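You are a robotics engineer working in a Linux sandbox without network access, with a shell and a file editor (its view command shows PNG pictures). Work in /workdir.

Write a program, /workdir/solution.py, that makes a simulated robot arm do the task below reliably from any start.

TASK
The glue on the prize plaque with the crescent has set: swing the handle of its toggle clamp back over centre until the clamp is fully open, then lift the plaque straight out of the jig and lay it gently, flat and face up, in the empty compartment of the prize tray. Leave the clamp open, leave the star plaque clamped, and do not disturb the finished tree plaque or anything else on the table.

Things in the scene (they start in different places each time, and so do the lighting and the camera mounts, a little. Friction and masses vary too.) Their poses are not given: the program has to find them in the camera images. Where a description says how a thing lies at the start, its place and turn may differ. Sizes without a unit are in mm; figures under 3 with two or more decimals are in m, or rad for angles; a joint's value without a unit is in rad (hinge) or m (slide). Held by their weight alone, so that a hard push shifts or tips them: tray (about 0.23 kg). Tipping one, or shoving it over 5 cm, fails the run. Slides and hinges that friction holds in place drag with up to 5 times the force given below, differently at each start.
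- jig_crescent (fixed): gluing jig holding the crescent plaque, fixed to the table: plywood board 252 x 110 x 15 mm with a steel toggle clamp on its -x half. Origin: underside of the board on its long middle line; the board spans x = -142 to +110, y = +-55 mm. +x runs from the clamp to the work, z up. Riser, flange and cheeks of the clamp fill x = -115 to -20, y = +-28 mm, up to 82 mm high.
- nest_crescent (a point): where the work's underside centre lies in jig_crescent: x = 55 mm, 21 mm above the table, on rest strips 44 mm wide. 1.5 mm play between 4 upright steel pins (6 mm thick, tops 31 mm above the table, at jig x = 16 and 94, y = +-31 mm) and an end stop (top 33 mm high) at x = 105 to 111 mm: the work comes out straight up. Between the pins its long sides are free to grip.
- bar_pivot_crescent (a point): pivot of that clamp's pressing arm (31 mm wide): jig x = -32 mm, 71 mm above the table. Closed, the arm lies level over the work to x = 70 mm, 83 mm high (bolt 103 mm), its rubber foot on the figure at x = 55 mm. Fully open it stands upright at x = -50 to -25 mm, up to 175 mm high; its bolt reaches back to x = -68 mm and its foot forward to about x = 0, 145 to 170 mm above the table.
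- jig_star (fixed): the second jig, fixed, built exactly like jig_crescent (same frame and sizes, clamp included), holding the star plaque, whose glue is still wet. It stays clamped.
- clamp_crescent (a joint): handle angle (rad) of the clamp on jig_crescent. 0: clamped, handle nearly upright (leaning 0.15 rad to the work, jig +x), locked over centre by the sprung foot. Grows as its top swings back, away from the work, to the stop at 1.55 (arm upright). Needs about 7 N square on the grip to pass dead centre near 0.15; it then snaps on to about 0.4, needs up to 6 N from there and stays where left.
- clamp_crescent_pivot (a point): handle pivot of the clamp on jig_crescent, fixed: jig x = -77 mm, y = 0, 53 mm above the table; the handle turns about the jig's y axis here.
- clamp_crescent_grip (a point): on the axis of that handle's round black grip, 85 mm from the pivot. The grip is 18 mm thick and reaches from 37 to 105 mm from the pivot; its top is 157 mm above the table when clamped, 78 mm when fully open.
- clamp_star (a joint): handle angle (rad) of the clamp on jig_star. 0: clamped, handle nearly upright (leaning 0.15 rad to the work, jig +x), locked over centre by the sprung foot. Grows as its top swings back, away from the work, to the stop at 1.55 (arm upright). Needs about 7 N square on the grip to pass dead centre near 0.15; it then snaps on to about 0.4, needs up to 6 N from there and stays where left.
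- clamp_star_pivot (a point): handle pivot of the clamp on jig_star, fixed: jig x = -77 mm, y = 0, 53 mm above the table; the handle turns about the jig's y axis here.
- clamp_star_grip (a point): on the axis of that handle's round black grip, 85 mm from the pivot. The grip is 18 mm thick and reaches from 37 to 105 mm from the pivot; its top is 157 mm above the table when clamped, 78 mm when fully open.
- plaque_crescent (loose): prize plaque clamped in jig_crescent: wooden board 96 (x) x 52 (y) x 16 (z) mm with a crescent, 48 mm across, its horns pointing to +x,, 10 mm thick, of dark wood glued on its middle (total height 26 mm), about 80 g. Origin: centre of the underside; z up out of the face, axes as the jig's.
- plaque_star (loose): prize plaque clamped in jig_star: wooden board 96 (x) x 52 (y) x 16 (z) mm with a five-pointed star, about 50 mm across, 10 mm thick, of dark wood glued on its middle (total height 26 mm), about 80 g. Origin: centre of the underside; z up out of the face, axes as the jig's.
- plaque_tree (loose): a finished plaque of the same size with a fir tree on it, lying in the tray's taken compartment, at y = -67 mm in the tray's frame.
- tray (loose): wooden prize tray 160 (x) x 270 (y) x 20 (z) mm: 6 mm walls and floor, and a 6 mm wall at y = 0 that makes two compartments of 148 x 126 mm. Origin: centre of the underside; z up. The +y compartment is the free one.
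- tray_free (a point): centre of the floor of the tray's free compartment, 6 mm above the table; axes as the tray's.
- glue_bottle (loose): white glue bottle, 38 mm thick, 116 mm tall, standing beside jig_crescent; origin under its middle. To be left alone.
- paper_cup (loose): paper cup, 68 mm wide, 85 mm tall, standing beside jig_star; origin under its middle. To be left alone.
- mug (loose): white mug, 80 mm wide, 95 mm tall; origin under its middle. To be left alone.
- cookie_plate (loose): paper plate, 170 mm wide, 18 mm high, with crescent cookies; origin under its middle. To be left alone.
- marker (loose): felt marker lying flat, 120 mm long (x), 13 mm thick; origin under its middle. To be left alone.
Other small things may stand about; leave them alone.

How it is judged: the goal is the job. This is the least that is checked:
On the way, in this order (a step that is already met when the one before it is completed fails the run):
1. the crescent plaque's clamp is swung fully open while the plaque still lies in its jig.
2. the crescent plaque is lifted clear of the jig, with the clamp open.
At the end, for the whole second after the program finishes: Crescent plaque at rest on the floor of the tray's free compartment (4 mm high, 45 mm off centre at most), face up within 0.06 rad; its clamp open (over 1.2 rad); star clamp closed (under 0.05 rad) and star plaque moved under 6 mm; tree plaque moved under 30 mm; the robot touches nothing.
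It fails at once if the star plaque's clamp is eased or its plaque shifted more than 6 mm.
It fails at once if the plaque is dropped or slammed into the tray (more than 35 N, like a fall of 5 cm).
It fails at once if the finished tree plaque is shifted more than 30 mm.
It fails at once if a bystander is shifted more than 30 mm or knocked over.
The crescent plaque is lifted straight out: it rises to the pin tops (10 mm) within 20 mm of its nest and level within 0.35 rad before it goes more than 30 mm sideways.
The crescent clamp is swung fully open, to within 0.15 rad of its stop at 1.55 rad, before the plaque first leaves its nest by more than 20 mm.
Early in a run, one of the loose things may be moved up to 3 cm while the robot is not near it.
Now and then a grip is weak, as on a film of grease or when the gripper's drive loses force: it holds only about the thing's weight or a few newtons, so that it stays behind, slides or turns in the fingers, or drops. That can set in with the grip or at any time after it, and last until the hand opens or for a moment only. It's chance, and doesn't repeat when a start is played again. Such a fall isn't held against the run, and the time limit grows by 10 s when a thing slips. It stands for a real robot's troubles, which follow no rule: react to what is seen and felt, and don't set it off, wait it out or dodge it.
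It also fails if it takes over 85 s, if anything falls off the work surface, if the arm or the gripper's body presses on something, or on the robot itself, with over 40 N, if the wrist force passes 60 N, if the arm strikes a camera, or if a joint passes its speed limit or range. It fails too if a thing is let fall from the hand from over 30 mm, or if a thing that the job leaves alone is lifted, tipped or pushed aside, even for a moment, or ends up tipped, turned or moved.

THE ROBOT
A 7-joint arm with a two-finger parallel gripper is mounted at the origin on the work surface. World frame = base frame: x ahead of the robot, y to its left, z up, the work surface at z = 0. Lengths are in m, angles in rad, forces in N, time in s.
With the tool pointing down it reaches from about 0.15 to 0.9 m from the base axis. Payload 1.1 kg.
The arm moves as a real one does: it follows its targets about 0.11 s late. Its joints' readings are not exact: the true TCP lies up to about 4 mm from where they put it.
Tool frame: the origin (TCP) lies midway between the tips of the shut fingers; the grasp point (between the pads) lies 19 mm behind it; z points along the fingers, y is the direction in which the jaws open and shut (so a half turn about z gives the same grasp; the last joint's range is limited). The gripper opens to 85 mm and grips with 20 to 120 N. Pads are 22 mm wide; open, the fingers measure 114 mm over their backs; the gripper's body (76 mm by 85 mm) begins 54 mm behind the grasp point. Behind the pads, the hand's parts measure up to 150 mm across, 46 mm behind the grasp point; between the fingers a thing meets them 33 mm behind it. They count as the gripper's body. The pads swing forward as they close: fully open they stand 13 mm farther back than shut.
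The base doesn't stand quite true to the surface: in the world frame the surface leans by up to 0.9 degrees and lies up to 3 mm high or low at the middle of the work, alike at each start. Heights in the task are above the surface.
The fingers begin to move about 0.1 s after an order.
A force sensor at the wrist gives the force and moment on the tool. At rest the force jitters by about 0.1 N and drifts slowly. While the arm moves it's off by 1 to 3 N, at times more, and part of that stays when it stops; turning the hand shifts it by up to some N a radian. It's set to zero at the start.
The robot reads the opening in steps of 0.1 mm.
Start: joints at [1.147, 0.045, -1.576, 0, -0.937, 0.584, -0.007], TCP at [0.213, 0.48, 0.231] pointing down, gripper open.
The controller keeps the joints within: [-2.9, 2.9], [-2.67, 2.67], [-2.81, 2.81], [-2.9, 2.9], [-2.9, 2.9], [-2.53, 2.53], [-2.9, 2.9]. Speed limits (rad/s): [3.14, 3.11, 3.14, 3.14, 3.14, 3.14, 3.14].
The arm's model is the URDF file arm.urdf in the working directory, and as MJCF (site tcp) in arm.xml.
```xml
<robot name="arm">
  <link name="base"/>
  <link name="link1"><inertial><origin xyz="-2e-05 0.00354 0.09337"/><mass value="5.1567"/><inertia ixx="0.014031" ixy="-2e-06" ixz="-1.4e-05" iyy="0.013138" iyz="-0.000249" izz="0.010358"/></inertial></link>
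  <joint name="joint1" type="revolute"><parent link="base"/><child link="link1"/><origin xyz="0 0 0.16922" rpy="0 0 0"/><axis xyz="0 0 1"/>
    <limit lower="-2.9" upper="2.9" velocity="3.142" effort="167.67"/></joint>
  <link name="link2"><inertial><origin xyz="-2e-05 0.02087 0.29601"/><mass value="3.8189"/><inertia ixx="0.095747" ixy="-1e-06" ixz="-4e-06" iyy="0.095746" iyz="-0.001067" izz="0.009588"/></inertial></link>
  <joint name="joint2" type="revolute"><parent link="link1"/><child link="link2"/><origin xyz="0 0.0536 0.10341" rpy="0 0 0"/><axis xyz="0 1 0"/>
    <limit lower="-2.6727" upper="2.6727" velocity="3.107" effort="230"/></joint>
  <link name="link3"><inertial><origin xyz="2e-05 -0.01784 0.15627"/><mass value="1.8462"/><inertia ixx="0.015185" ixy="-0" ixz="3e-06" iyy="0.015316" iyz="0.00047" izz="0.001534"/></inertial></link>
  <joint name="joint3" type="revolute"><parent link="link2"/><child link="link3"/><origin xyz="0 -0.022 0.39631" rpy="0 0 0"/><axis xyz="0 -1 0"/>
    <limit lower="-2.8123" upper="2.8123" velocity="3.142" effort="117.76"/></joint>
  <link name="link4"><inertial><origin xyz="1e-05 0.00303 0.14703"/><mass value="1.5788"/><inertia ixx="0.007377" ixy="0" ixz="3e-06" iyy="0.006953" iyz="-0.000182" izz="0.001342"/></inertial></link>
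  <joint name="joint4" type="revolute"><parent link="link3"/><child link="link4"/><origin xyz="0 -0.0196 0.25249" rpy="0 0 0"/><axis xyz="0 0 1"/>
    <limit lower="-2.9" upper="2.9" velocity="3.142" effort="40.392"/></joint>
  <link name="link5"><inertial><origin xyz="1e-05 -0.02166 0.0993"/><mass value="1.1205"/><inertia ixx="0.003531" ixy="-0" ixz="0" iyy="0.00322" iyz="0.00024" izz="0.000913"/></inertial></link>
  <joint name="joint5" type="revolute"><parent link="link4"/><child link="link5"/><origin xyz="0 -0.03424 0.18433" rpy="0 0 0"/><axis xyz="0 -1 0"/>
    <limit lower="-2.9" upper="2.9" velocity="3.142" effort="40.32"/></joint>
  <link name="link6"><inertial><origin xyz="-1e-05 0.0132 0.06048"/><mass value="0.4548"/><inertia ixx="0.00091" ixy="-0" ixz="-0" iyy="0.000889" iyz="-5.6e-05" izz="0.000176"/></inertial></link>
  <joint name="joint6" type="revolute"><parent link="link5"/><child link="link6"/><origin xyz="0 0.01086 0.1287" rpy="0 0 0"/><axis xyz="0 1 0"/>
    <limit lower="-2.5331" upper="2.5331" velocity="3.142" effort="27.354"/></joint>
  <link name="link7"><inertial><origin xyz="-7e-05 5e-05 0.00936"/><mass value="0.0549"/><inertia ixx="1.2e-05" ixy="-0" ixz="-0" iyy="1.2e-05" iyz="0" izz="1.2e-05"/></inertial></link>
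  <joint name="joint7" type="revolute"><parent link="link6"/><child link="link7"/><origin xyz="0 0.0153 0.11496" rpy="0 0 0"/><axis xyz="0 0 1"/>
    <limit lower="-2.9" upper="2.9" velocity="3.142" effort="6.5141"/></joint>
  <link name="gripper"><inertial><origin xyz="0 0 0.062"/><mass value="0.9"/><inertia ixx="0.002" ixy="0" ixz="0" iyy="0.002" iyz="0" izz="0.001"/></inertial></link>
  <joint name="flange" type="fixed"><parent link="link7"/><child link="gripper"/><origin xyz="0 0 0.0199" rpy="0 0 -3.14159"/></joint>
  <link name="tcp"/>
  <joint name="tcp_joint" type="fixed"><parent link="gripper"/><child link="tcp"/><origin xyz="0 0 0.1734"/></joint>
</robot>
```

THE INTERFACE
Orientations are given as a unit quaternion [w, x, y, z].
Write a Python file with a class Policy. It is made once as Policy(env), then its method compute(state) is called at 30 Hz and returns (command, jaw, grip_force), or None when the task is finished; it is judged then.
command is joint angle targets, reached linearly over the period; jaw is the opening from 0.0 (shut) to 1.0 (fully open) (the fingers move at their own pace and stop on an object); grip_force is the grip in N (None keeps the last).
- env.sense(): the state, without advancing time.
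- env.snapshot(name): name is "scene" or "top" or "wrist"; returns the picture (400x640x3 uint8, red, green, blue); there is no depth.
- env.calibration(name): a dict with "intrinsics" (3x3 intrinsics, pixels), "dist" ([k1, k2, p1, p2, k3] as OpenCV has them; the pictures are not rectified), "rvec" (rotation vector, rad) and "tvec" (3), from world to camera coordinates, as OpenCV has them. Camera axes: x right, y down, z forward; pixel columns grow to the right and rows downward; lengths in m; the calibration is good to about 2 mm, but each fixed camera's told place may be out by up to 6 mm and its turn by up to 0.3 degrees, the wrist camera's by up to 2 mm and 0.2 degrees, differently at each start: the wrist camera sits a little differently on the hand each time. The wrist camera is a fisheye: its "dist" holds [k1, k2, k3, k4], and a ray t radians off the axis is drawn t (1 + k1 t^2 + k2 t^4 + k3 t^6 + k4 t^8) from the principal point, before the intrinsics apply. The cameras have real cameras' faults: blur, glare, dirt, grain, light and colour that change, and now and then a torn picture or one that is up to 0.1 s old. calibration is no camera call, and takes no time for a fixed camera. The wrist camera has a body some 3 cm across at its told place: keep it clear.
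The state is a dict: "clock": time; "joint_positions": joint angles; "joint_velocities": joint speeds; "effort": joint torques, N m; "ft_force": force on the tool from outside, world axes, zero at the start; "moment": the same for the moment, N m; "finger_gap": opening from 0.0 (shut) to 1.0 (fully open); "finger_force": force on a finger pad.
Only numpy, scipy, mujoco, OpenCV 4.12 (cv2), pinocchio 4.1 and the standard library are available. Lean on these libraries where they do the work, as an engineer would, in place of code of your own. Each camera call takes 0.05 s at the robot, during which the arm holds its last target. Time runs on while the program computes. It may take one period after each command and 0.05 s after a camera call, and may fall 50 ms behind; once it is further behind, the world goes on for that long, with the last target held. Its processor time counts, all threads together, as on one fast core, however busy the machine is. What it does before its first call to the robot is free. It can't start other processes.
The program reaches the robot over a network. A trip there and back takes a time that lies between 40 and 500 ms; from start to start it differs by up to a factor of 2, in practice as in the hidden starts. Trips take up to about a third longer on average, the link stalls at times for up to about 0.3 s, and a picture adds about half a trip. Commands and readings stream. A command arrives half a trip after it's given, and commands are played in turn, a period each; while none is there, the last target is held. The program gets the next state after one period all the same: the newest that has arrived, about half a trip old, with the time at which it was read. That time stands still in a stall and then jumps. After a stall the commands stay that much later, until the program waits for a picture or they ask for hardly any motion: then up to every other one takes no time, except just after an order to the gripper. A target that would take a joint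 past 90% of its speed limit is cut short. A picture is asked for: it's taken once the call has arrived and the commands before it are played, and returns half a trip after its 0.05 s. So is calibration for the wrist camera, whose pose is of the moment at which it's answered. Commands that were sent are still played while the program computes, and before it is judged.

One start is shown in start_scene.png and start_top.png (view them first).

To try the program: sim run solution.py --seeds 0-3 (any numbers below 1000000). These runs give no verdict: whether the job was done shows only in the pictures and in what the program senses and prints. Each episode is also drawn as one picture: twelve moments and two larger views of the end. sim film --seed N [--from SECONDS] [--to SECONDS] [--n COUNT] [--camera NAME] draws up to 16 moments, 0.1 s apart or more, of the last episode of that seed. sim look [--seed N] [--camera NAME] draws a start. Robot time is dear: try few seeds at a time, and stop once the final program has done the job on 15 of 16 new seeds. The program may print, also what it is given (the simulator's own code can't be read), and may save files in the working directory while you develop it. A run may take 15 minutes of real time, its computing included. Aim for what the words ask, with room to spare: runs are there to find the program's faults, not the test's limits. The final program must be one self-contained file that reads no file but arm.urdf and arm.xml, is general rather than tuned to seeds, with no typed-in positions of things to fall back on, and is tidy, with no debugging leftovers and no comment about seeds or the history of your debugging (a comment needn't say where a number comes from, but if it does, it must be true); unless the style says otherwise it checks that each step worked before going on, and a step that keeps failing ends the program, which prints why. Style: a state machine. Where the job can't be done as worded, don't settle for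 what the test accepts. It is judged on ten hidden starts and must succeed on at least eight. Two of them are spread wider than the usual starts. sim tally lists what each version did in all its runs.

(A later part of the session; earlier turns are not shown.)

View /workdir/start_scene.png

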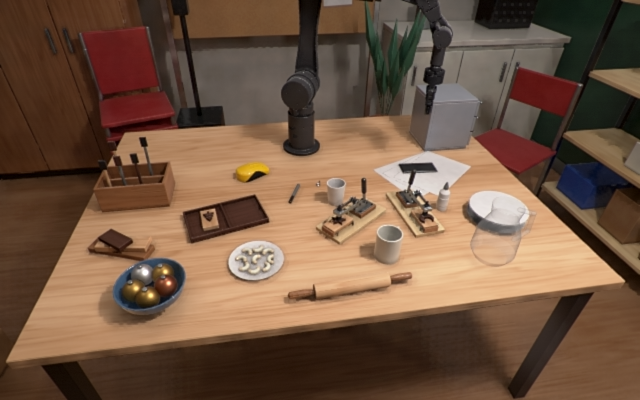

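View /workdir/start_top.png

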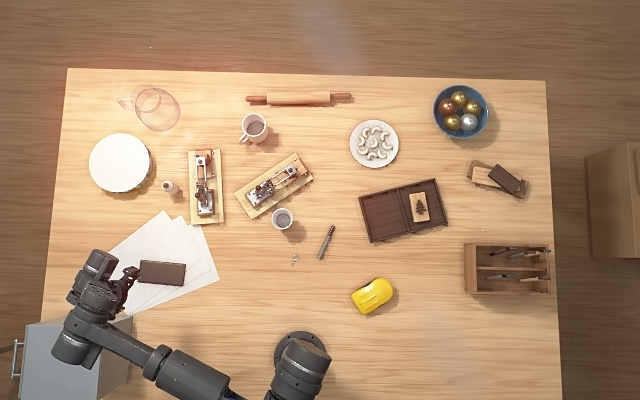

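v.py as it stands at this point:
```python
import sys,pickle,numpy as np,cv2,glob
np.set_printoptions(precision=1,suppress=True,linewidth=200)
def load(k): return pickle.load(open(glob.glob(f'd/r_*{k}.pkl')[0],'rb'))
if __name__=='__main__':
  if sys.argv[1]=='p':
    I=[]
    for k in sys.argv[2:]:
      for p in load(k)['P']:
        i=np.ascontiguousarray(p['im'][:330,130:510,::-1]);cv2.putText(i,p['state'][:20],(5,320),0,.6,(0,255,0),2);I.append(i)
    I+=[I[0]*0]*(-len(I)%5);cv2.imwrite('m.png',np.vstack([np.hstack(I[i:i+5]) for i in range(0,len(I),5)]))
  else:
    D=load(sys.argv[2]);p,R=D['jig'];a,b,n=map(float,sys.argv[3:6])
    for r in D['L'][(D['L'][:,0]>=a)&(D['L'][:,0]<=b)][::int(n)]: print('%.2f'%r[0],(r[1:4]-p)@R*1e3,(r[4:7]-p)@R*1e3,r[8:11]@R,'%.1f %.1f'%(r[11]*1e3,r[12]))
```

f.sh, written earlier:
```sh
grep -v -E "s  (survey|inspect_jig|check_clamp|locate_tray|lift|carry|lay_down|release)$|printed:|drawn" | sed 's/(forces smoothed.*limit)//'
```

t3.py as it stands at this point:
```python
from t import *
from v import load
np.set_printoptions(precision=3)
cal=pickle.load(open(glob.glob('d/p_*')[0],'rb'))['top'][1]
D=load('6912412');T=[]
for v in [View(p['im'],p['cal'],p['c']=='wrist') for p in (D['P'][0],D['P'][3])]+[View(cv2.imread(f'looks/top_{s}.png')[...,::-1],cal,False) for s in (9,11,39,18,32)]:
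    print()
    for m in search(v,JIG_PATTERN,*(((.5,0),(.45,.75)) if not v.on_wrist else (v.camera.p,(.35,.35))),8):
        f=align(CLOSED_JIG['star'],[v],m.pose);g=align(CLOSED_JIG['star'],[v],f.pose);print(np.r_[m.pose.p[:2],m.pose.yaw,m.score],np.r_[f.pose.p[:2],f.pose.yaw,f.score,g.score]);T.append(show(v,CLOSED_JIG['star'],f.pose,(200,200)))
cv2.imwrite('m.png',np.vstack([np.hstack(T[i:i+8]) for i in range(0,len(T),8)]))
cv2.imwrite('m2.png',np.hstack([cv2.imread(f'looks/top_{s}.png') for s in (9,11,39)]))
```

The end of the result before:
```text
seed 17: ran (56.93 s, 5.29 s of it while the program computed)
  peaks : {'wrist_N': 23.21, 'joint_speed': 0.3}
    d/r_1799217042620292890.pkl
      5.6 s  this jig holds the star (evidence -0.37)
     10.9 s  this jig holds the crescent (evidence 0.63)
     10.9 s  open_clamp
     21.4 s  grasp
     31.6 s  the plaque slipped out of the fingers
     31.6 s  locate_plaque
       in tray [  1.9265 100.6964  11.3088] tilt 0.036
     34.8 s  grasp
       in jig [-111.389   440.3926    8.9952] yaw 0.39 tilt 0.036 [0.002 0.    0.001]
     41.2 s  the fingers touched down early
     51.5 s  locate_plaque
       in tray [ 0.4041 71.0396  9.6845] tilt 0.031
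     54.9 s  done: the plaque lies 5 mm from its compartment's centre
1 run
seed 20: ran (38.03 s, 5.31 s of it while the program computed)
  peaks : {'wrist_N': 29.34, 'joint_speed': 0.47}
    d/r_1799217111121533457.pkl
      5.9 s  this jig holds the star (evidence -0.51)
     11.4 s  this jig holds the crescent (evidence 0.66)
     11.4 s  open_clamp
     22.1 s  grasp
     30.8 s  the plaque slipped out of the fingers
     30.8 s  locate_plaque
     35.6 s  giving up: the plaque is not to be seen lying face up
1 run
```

```bash
cd /workdir; python v.py p 1533457; ls -t pics | head -2
```

View /workdir/m.png

```text
film_29_20.png
film_28_17.png
```

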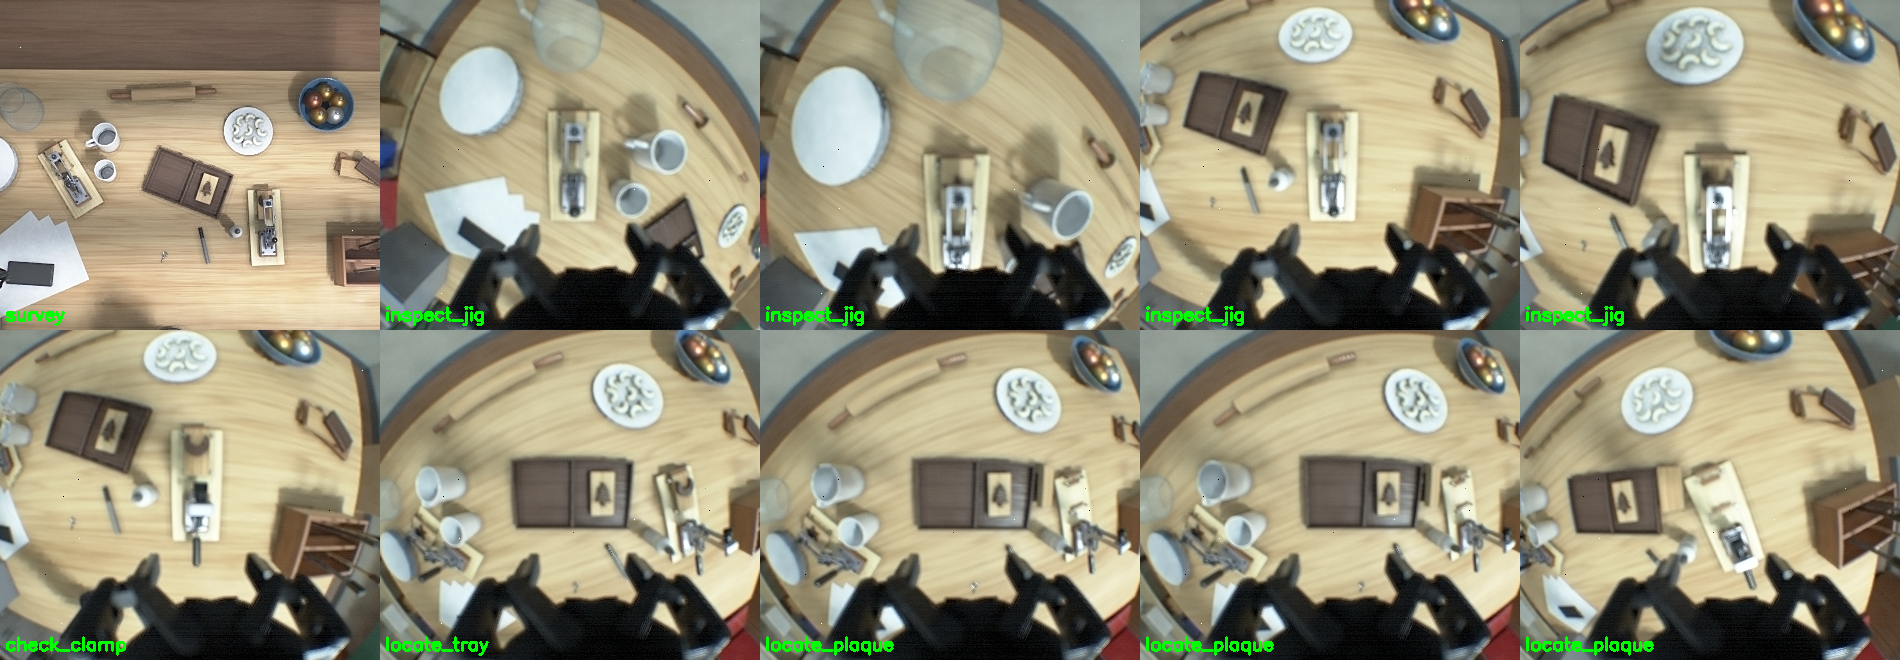

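```bash
cd /workdir; sim run solution.py --seeds 1000-1007 | sh f.sh | grep -v -E "s  (open_clamp|grasp|locate_plaque)$"
```

```text
seed 1000: ran (41.59 s, 4.08 s of it while the program computed)
  peaks : {'wrist_N': 26.07, 'joint_speed': 0.34}
      6.2 s  this jig holds the crescent (evidence 0.85)
     39.5 s  done: the plaque lies 4 mm from its compartment's centre
seed 1001: ran (40.76 s, 4.3 s of it while the program computed)
  peaks : {'wrist_N': 27.93, 'joint_speed': 0.35}
      7.4 s  this jig holds the crescent (evidence 0.64)
     38.7 s  done: the plaque lies 3 mm from its compartment's centre
seed 1002: ran (38.03 s, 4.26 s of it while the program computed)
  peaks : {'wrist_N': 23.79, 'joint_speed': 0.34}
      6.1 s  this jig holds the crescent (evidence 0.89)
     35.9 s  done: the plaque lies 2 mm from its compartment's centre
seed 1003: ran (48.13 s, 4.49 s of it while the program computed)
  peaks : {'wrist_N': 29.56, 'joint_speed': 0.56}
      6.9 s  this jig holds the star (evidence -0.54)
     11.1 s  this jig holds the crescent (evidence 0.80)
     46.1 s  done: the plaque lies 4 mm from its compartment's centre
seed 1004: ran (36.65 s, 4.42 s of it while the program computed)
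  peaks : {'wrist_N': 24.91, 'joint_speed': 0.31}
      6.3 s  this jig holds the crescent (evidence 0.80)
     34.6 s  done: the plaque lies 1 mm from its compartment's centre
seed 1005: ran (37.42 s, 4.58 s of it while the program computed)
  peaks : {'wrist_N': 27.87, 'joint_speed': 0.31}
      6.3 s  this jig holds the crescent (evidence 0.65)
     35.3 s  done: the plaque lies 4 mm from its compartment's centre
seed 1006: ran (48.13 s, 4.69 s of it while the program computed)
  peaks : {'wrist_N': 24.55, 'joint_speed': 0.37}
      7.5 s  this jig holds the star (evidence -0.65)
     11.9 s  this jig holds the crescent (evidence 0.78)
     46.0 s  done: the plaque lies 4 mm from its compartment's centre
seed 1007: ran (43.14 s, 4.43 s of it while the program computed)
  peaks : {'wrist_N': 29.16, 'joint_speed': 0.34}
      6.2 s  this jig holds the star (evidence -0.50)
     10.6 s  this jig holds the crescent (evidence 0.67)
     41.1 s  done: the plaque lies 3 mm from its compartment's centre
8 run
```

```bash
cd /workdir; sim run solution.py --seeds 1008-1015 | sh f.sh | grep -v -E "s  (open_clamp|grasp|locate_plaque)$"
for s in $(seq 1000 1015); do f=$(sim look --seed $s --camera top | awk '{print $2}'); mv $f looks/top_$s.png; done
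python - <<'E'
import cv2,glob,numpy as np
T=[]
for s in range(1000,1016):
    a=cv2.imread(f'looks/top_{s}.png');g=glob.glob(f'pics/film_*_{s}.png')
    if not g: print('no film',s);continue
    f=cv2.imread(g[0])
    a=cv2.resize(a[90:300,140:490],(480,288),interpolation=cv2.INTER_CUBIC);b=cv2.resize(f[815:1027,722:1076],(480,288),interpolation=cv2.INTER_CUBIC)
    cv2.putText(a,str(s),(5,20),0,.7,(255,0,0),2);T.append(np.hstack([a,b]))
for k in (0,1): cv2.imwrite(f'e{k}.png',np.vstack([np.hstack(T[i:i+2]) for i in range(8*k,8*k+8,2)]))
E
```

View /workdir/e0.png

View /workdir/e1.png

```text
seed 1008: ran (46.66 s, 4.42 s of it while the program computed)
  peaks : {'wrist_N': 26.48, 'joint_speed': 0.54}
      6.7 s  this jig holds the star (evidence -0.17)
     12.2 s  this jig holds the crescent (evidence 0.81)
     44.6 s  done: the plaque lies 4 mm from its compartment's centre
seed 1009: ran (38.63 s, 4.23 s of it while the program computed)
  peaks : {'wrist_N': 26.92, 'joint_speed': 0.34}
      6.4 s  this jig holds the crescent (evidence 0.70)
     36.5 s  done: the plaque lies 3 mm from its compartment's centre
seed 1010: ran (44.75 s, 4.03 s of it while the program computed)
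  peaks : {'wrist_N': 18.12, 'joint_speed': 0.3}
      5.6 s  this jig holds the crescent (evidence 0.43)
     22.6 s  the grip is weak (6 N)
     25.2 s  the grip is weak (12 N)
     42.7 s  done: the plaque lies 5 mm from its compartment's centre
seed 1011: ran (43.33 s, 4.24 s of it while the program computed)
  peaks : {'wrist_N': 29.56, 'joint_speed': 0.28}
      6.1 s  this jig holds the star (evidence -0.47)
     11.1 s  this jig holds the crescent (evidence 0.91)
     41.2 s  done: the plaque lies 4 mm from its compartment's centre
seed 1012: ran (48.22 s, 4.49 s of it while the program computed)
  peaks : {'wrist_N': 25.08, 'joint_speed': 0.55}
      7.2 s  this jig holds the star (evidence -0.45)
     11.9 s  this jig holds the crescent (evidence 0.84)
     46.1 s  done: the plaque lies 4 mm from its compartment's centre
seed 1013: ran (39.91 s, 4.33 s of it while the program computed)
  peaks : {'wrist_N': 21.96, 'joint_speed': 0.52}
      7.2 s  this jig holds the crescent (evidence 0.77)
     37.8 s  done: the plaque lies 5 mm from its compartment's centre
seed 1014: ran (49.16 s, 4.51 s of it while the program computed)
  peaks : {'wrist_N': 25.61, 'joint_speed': 0.47}
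      6.6 s  this jig holds the star (evidence -0.38)
     10.9 s  this jig holds the crescent (evidence 0.80)
     47.1 s  done: the plaque lies 6 mm from its compartment's centre
seed 1015: ran (38.38 s, 4.33 s of it while the program computed)
  peaks : {'wrist_N': 20.73, 'joint_speed': 0.31}
      6.8 s  this jig holds the crescent (evidence 0.58)
     36.3 s  done: the plaque lies 3 mm from its compartment's centre
8 run
```

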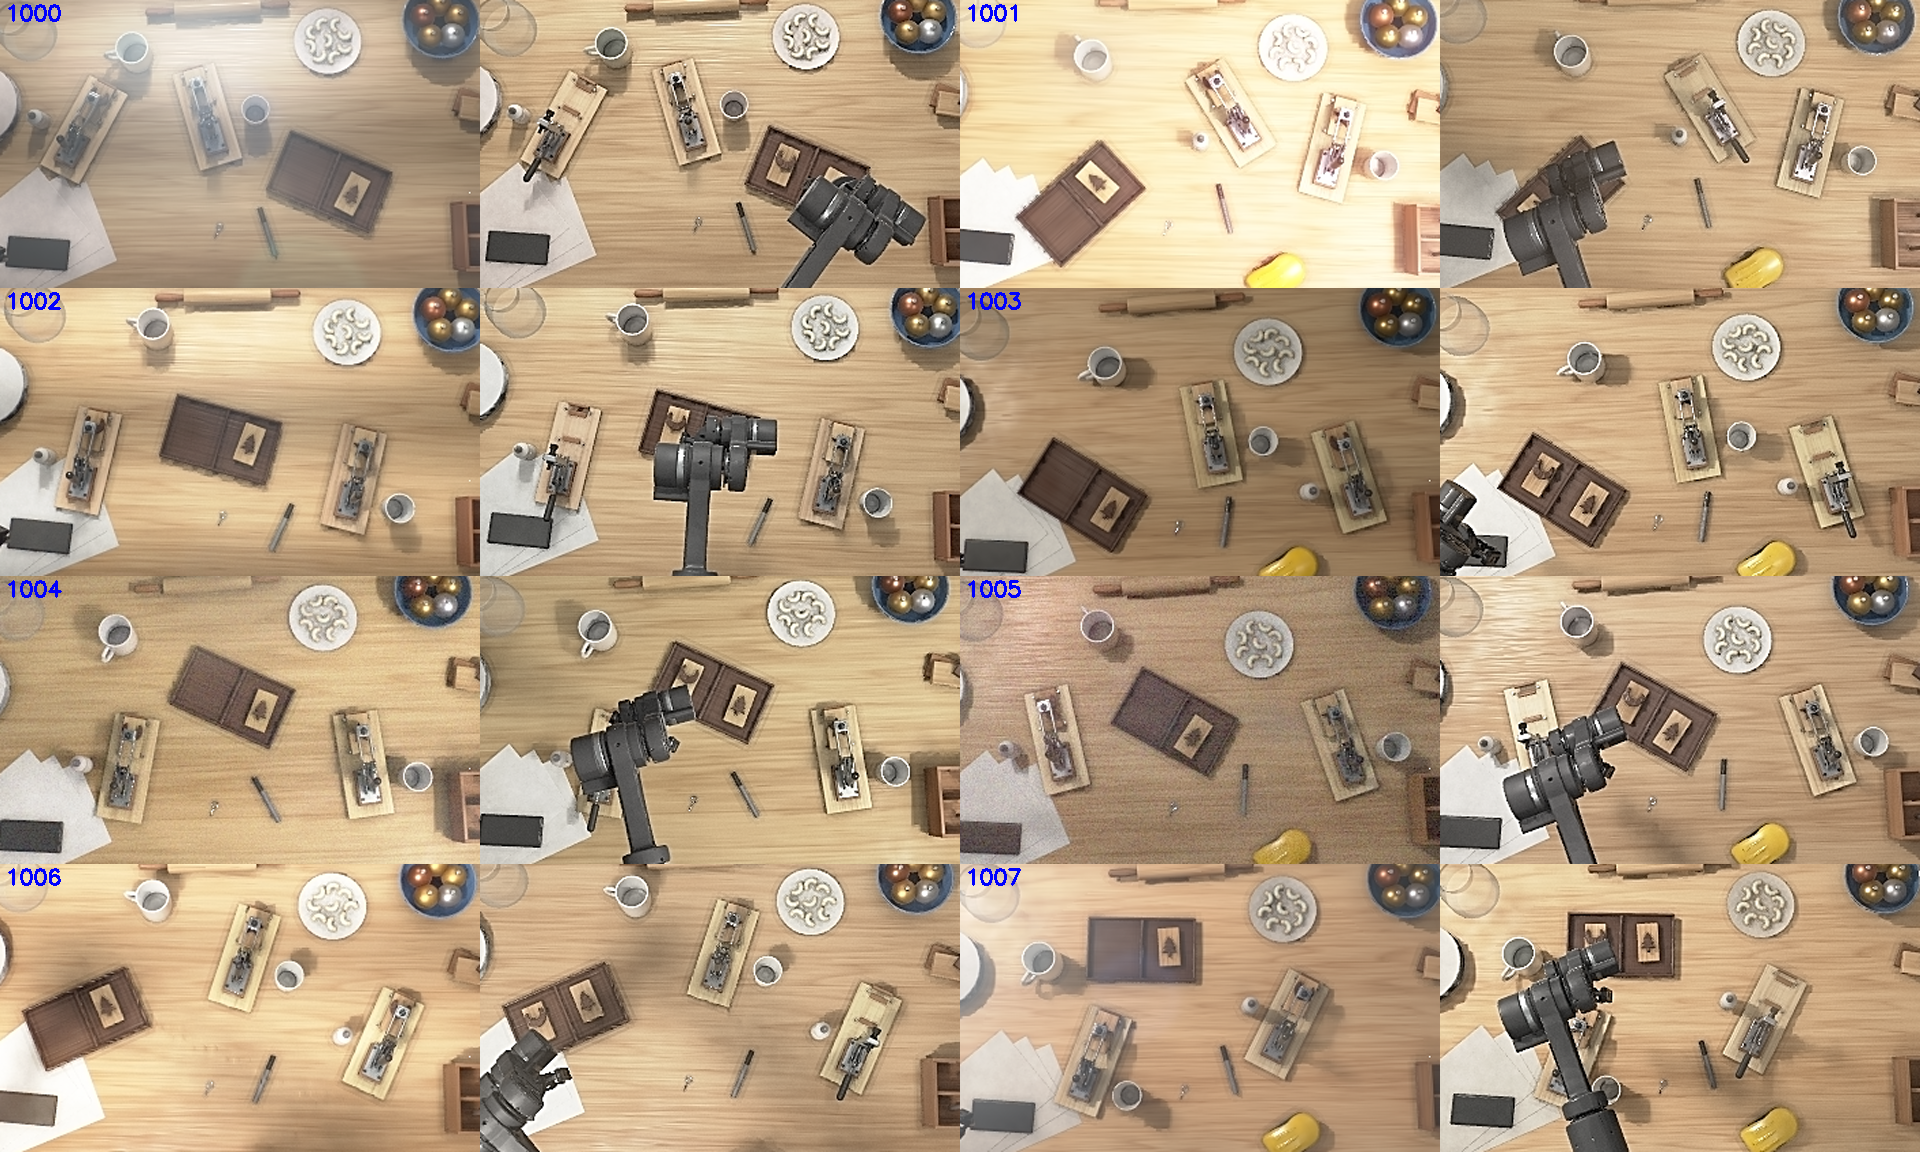

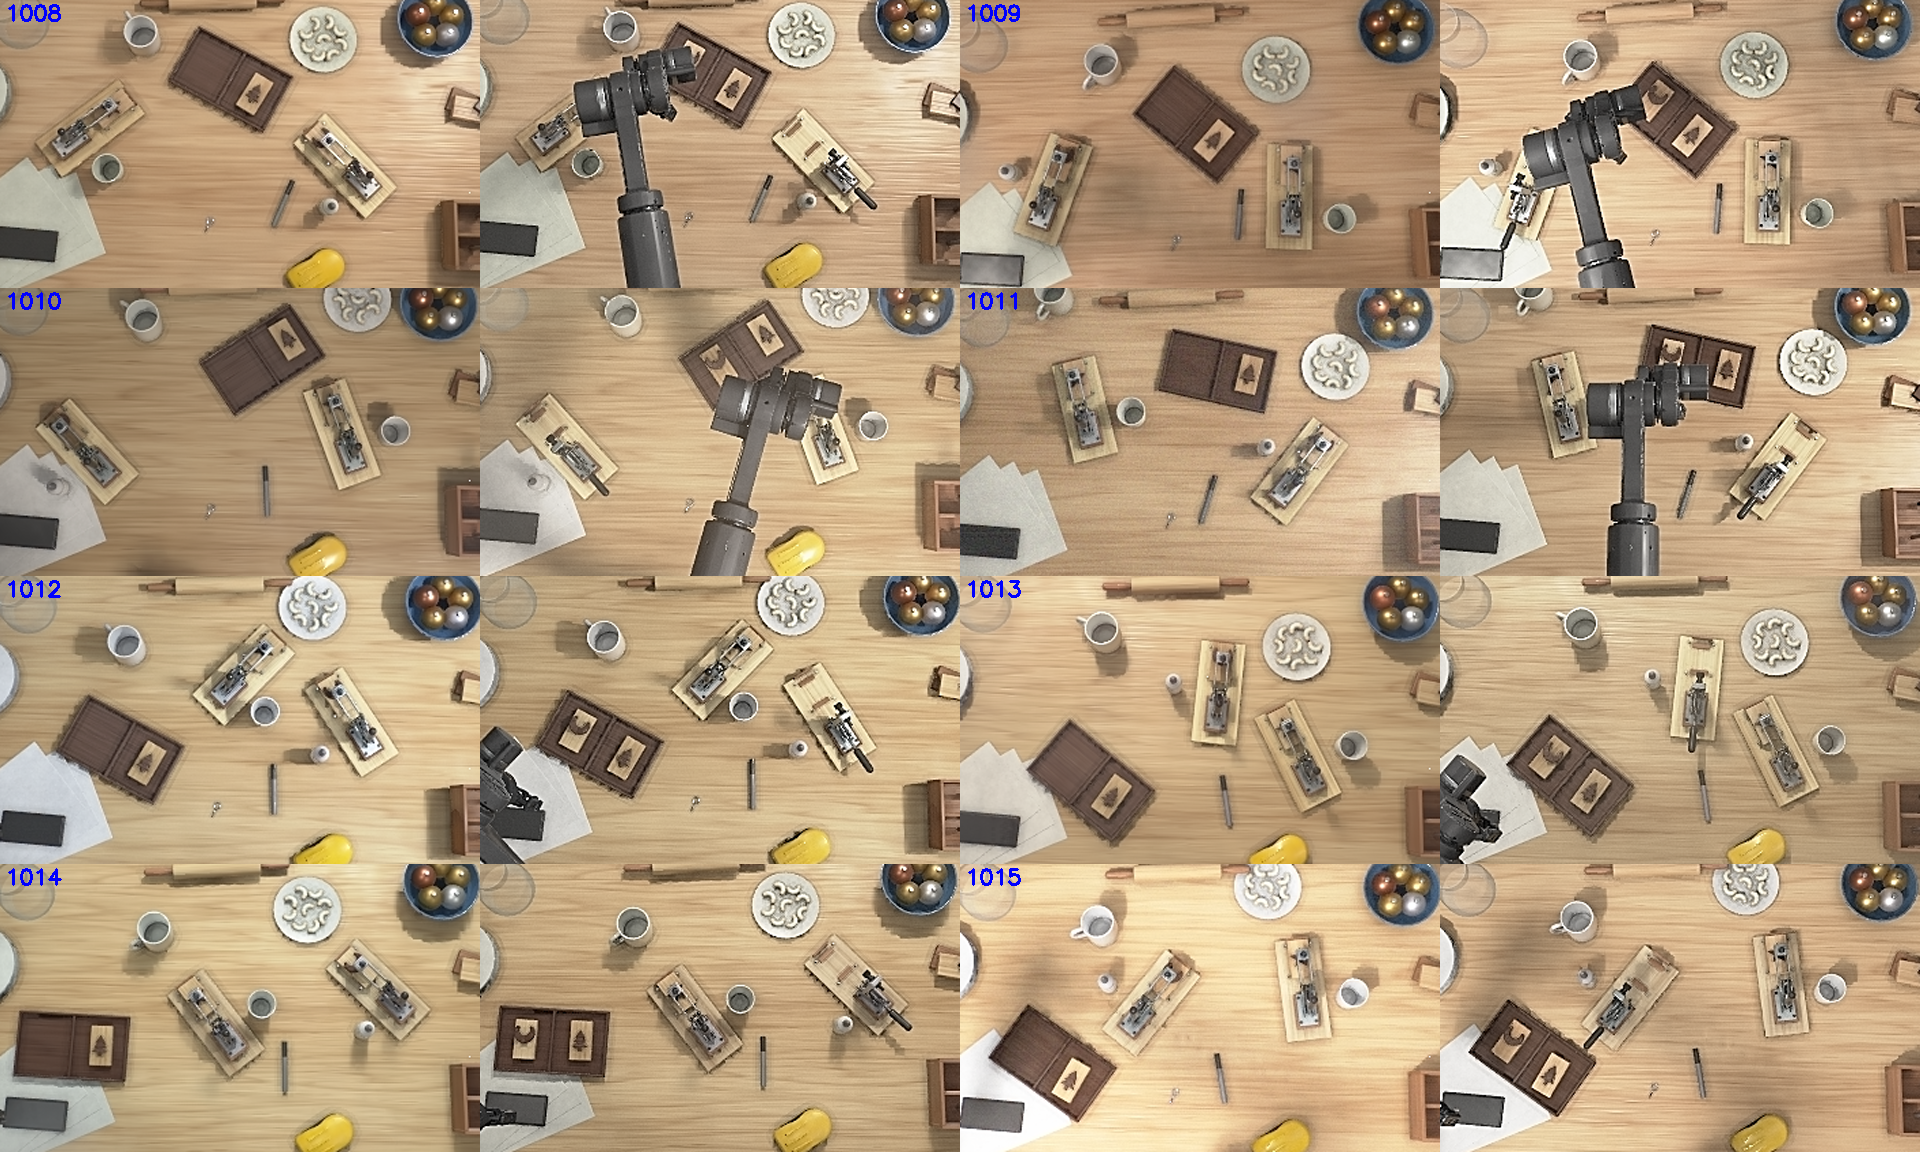

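```bash
cd /workdir; python -c "
import cv2,glob,numpy as np
cv2.imwrite('pics/end_check.png',np.hstack([cv2.imread(glob.glob(f'pics/film_*_{s}.png')[0])[675:,:600] for s in (1001,1007,1008)]))"
sim tally; mkdir -p scratch; for f in *.py *.sh m.png m2.png e0.png e1.png d looks; do [ $f != solution.py ] && mv $f scratch/; done; ls; grep -n -i -E "seed|debug|pickle|open\(" solution.py; wc -l solution.py
```

View /workdir/pics/end_check.png

```text
versions 1-4: 11 runs
version 5, dev.py: 8 runs, on seeds 6-13; peak wrist force 33 N, highest fall 0 mm, largest shift of a thing to be left alone 0 mm
version 6, inj_14.py: 1 runs, on seeds 14; peak wrist force 23 N, highest fall 0 mm, largest shift of a thing to be left alone 0 mm
version 7, inj_15.py: 1 runs, on seeds 15; peak wrist force 27 N, highest fall 32 mm, largest shift of a thing to be left alone 0 mm
version 8, inj_16.py: 1 runs, on seeds 16; peak wrist force 36 N, highest fall 92 mm, largest shift of a thing to be left alone 1 mm
version 9, inj_17.py: 1 runs, on seeds 17; peak wrist force 27 N, highest fall 173 mm, largest shift of a thing to be left alone 0 mm
version 10, inj_18.py: 1 runs, on seeds 18; peak wrist force 18 N, highest fall 0 mm, largest shift of a thing to be left alone 0 mm
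version 11, inj_16.py: 1 runs, on seeds 16; peak wrist force 27 N, highest fall 83 mm, largest shift of a thing to be left alone 0 mm
version 12, inj_17.py: 1 runs, on seeds 17; peak wrist force 52 N, highest fall 173 mm, largest shift of a thing to be left alone 0 mm
version 13, inj_19.py: 1 runs, on seeds 19; peak wrist force 22 N, highest fall 130 mm, largest shift of a thing to be left alone 0 mm
version 14, inj_17.py: 1 runs, on seeds 17; peak wrist force 23 N, highest fall 158 mm, largest shift of a thing to be left alone 6 mm
version 15, inj_20.py: 1 runs, on seeds 20; peak wrist force 29 N, highest fall 158 mm, largest shift of a thing to be left alone 16 mm
version 16, solution.py as it stands: 16 runs, on seeds 1000-1015; peak wrist force 30 N, highest fall 0 mm, largest shift of a thing to be left alone 0 mm
arm.urdf
arm.xml
pics
scratch
solution.py
start_scene.png
start_top.png
1005 solution.py
```

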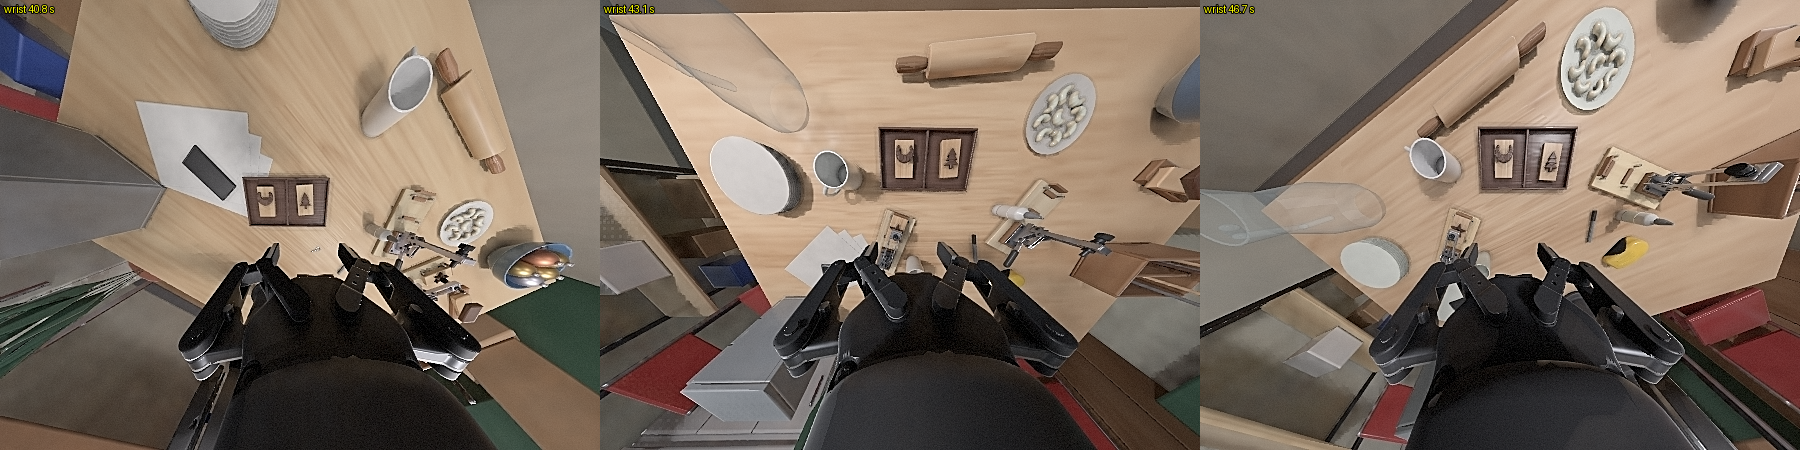

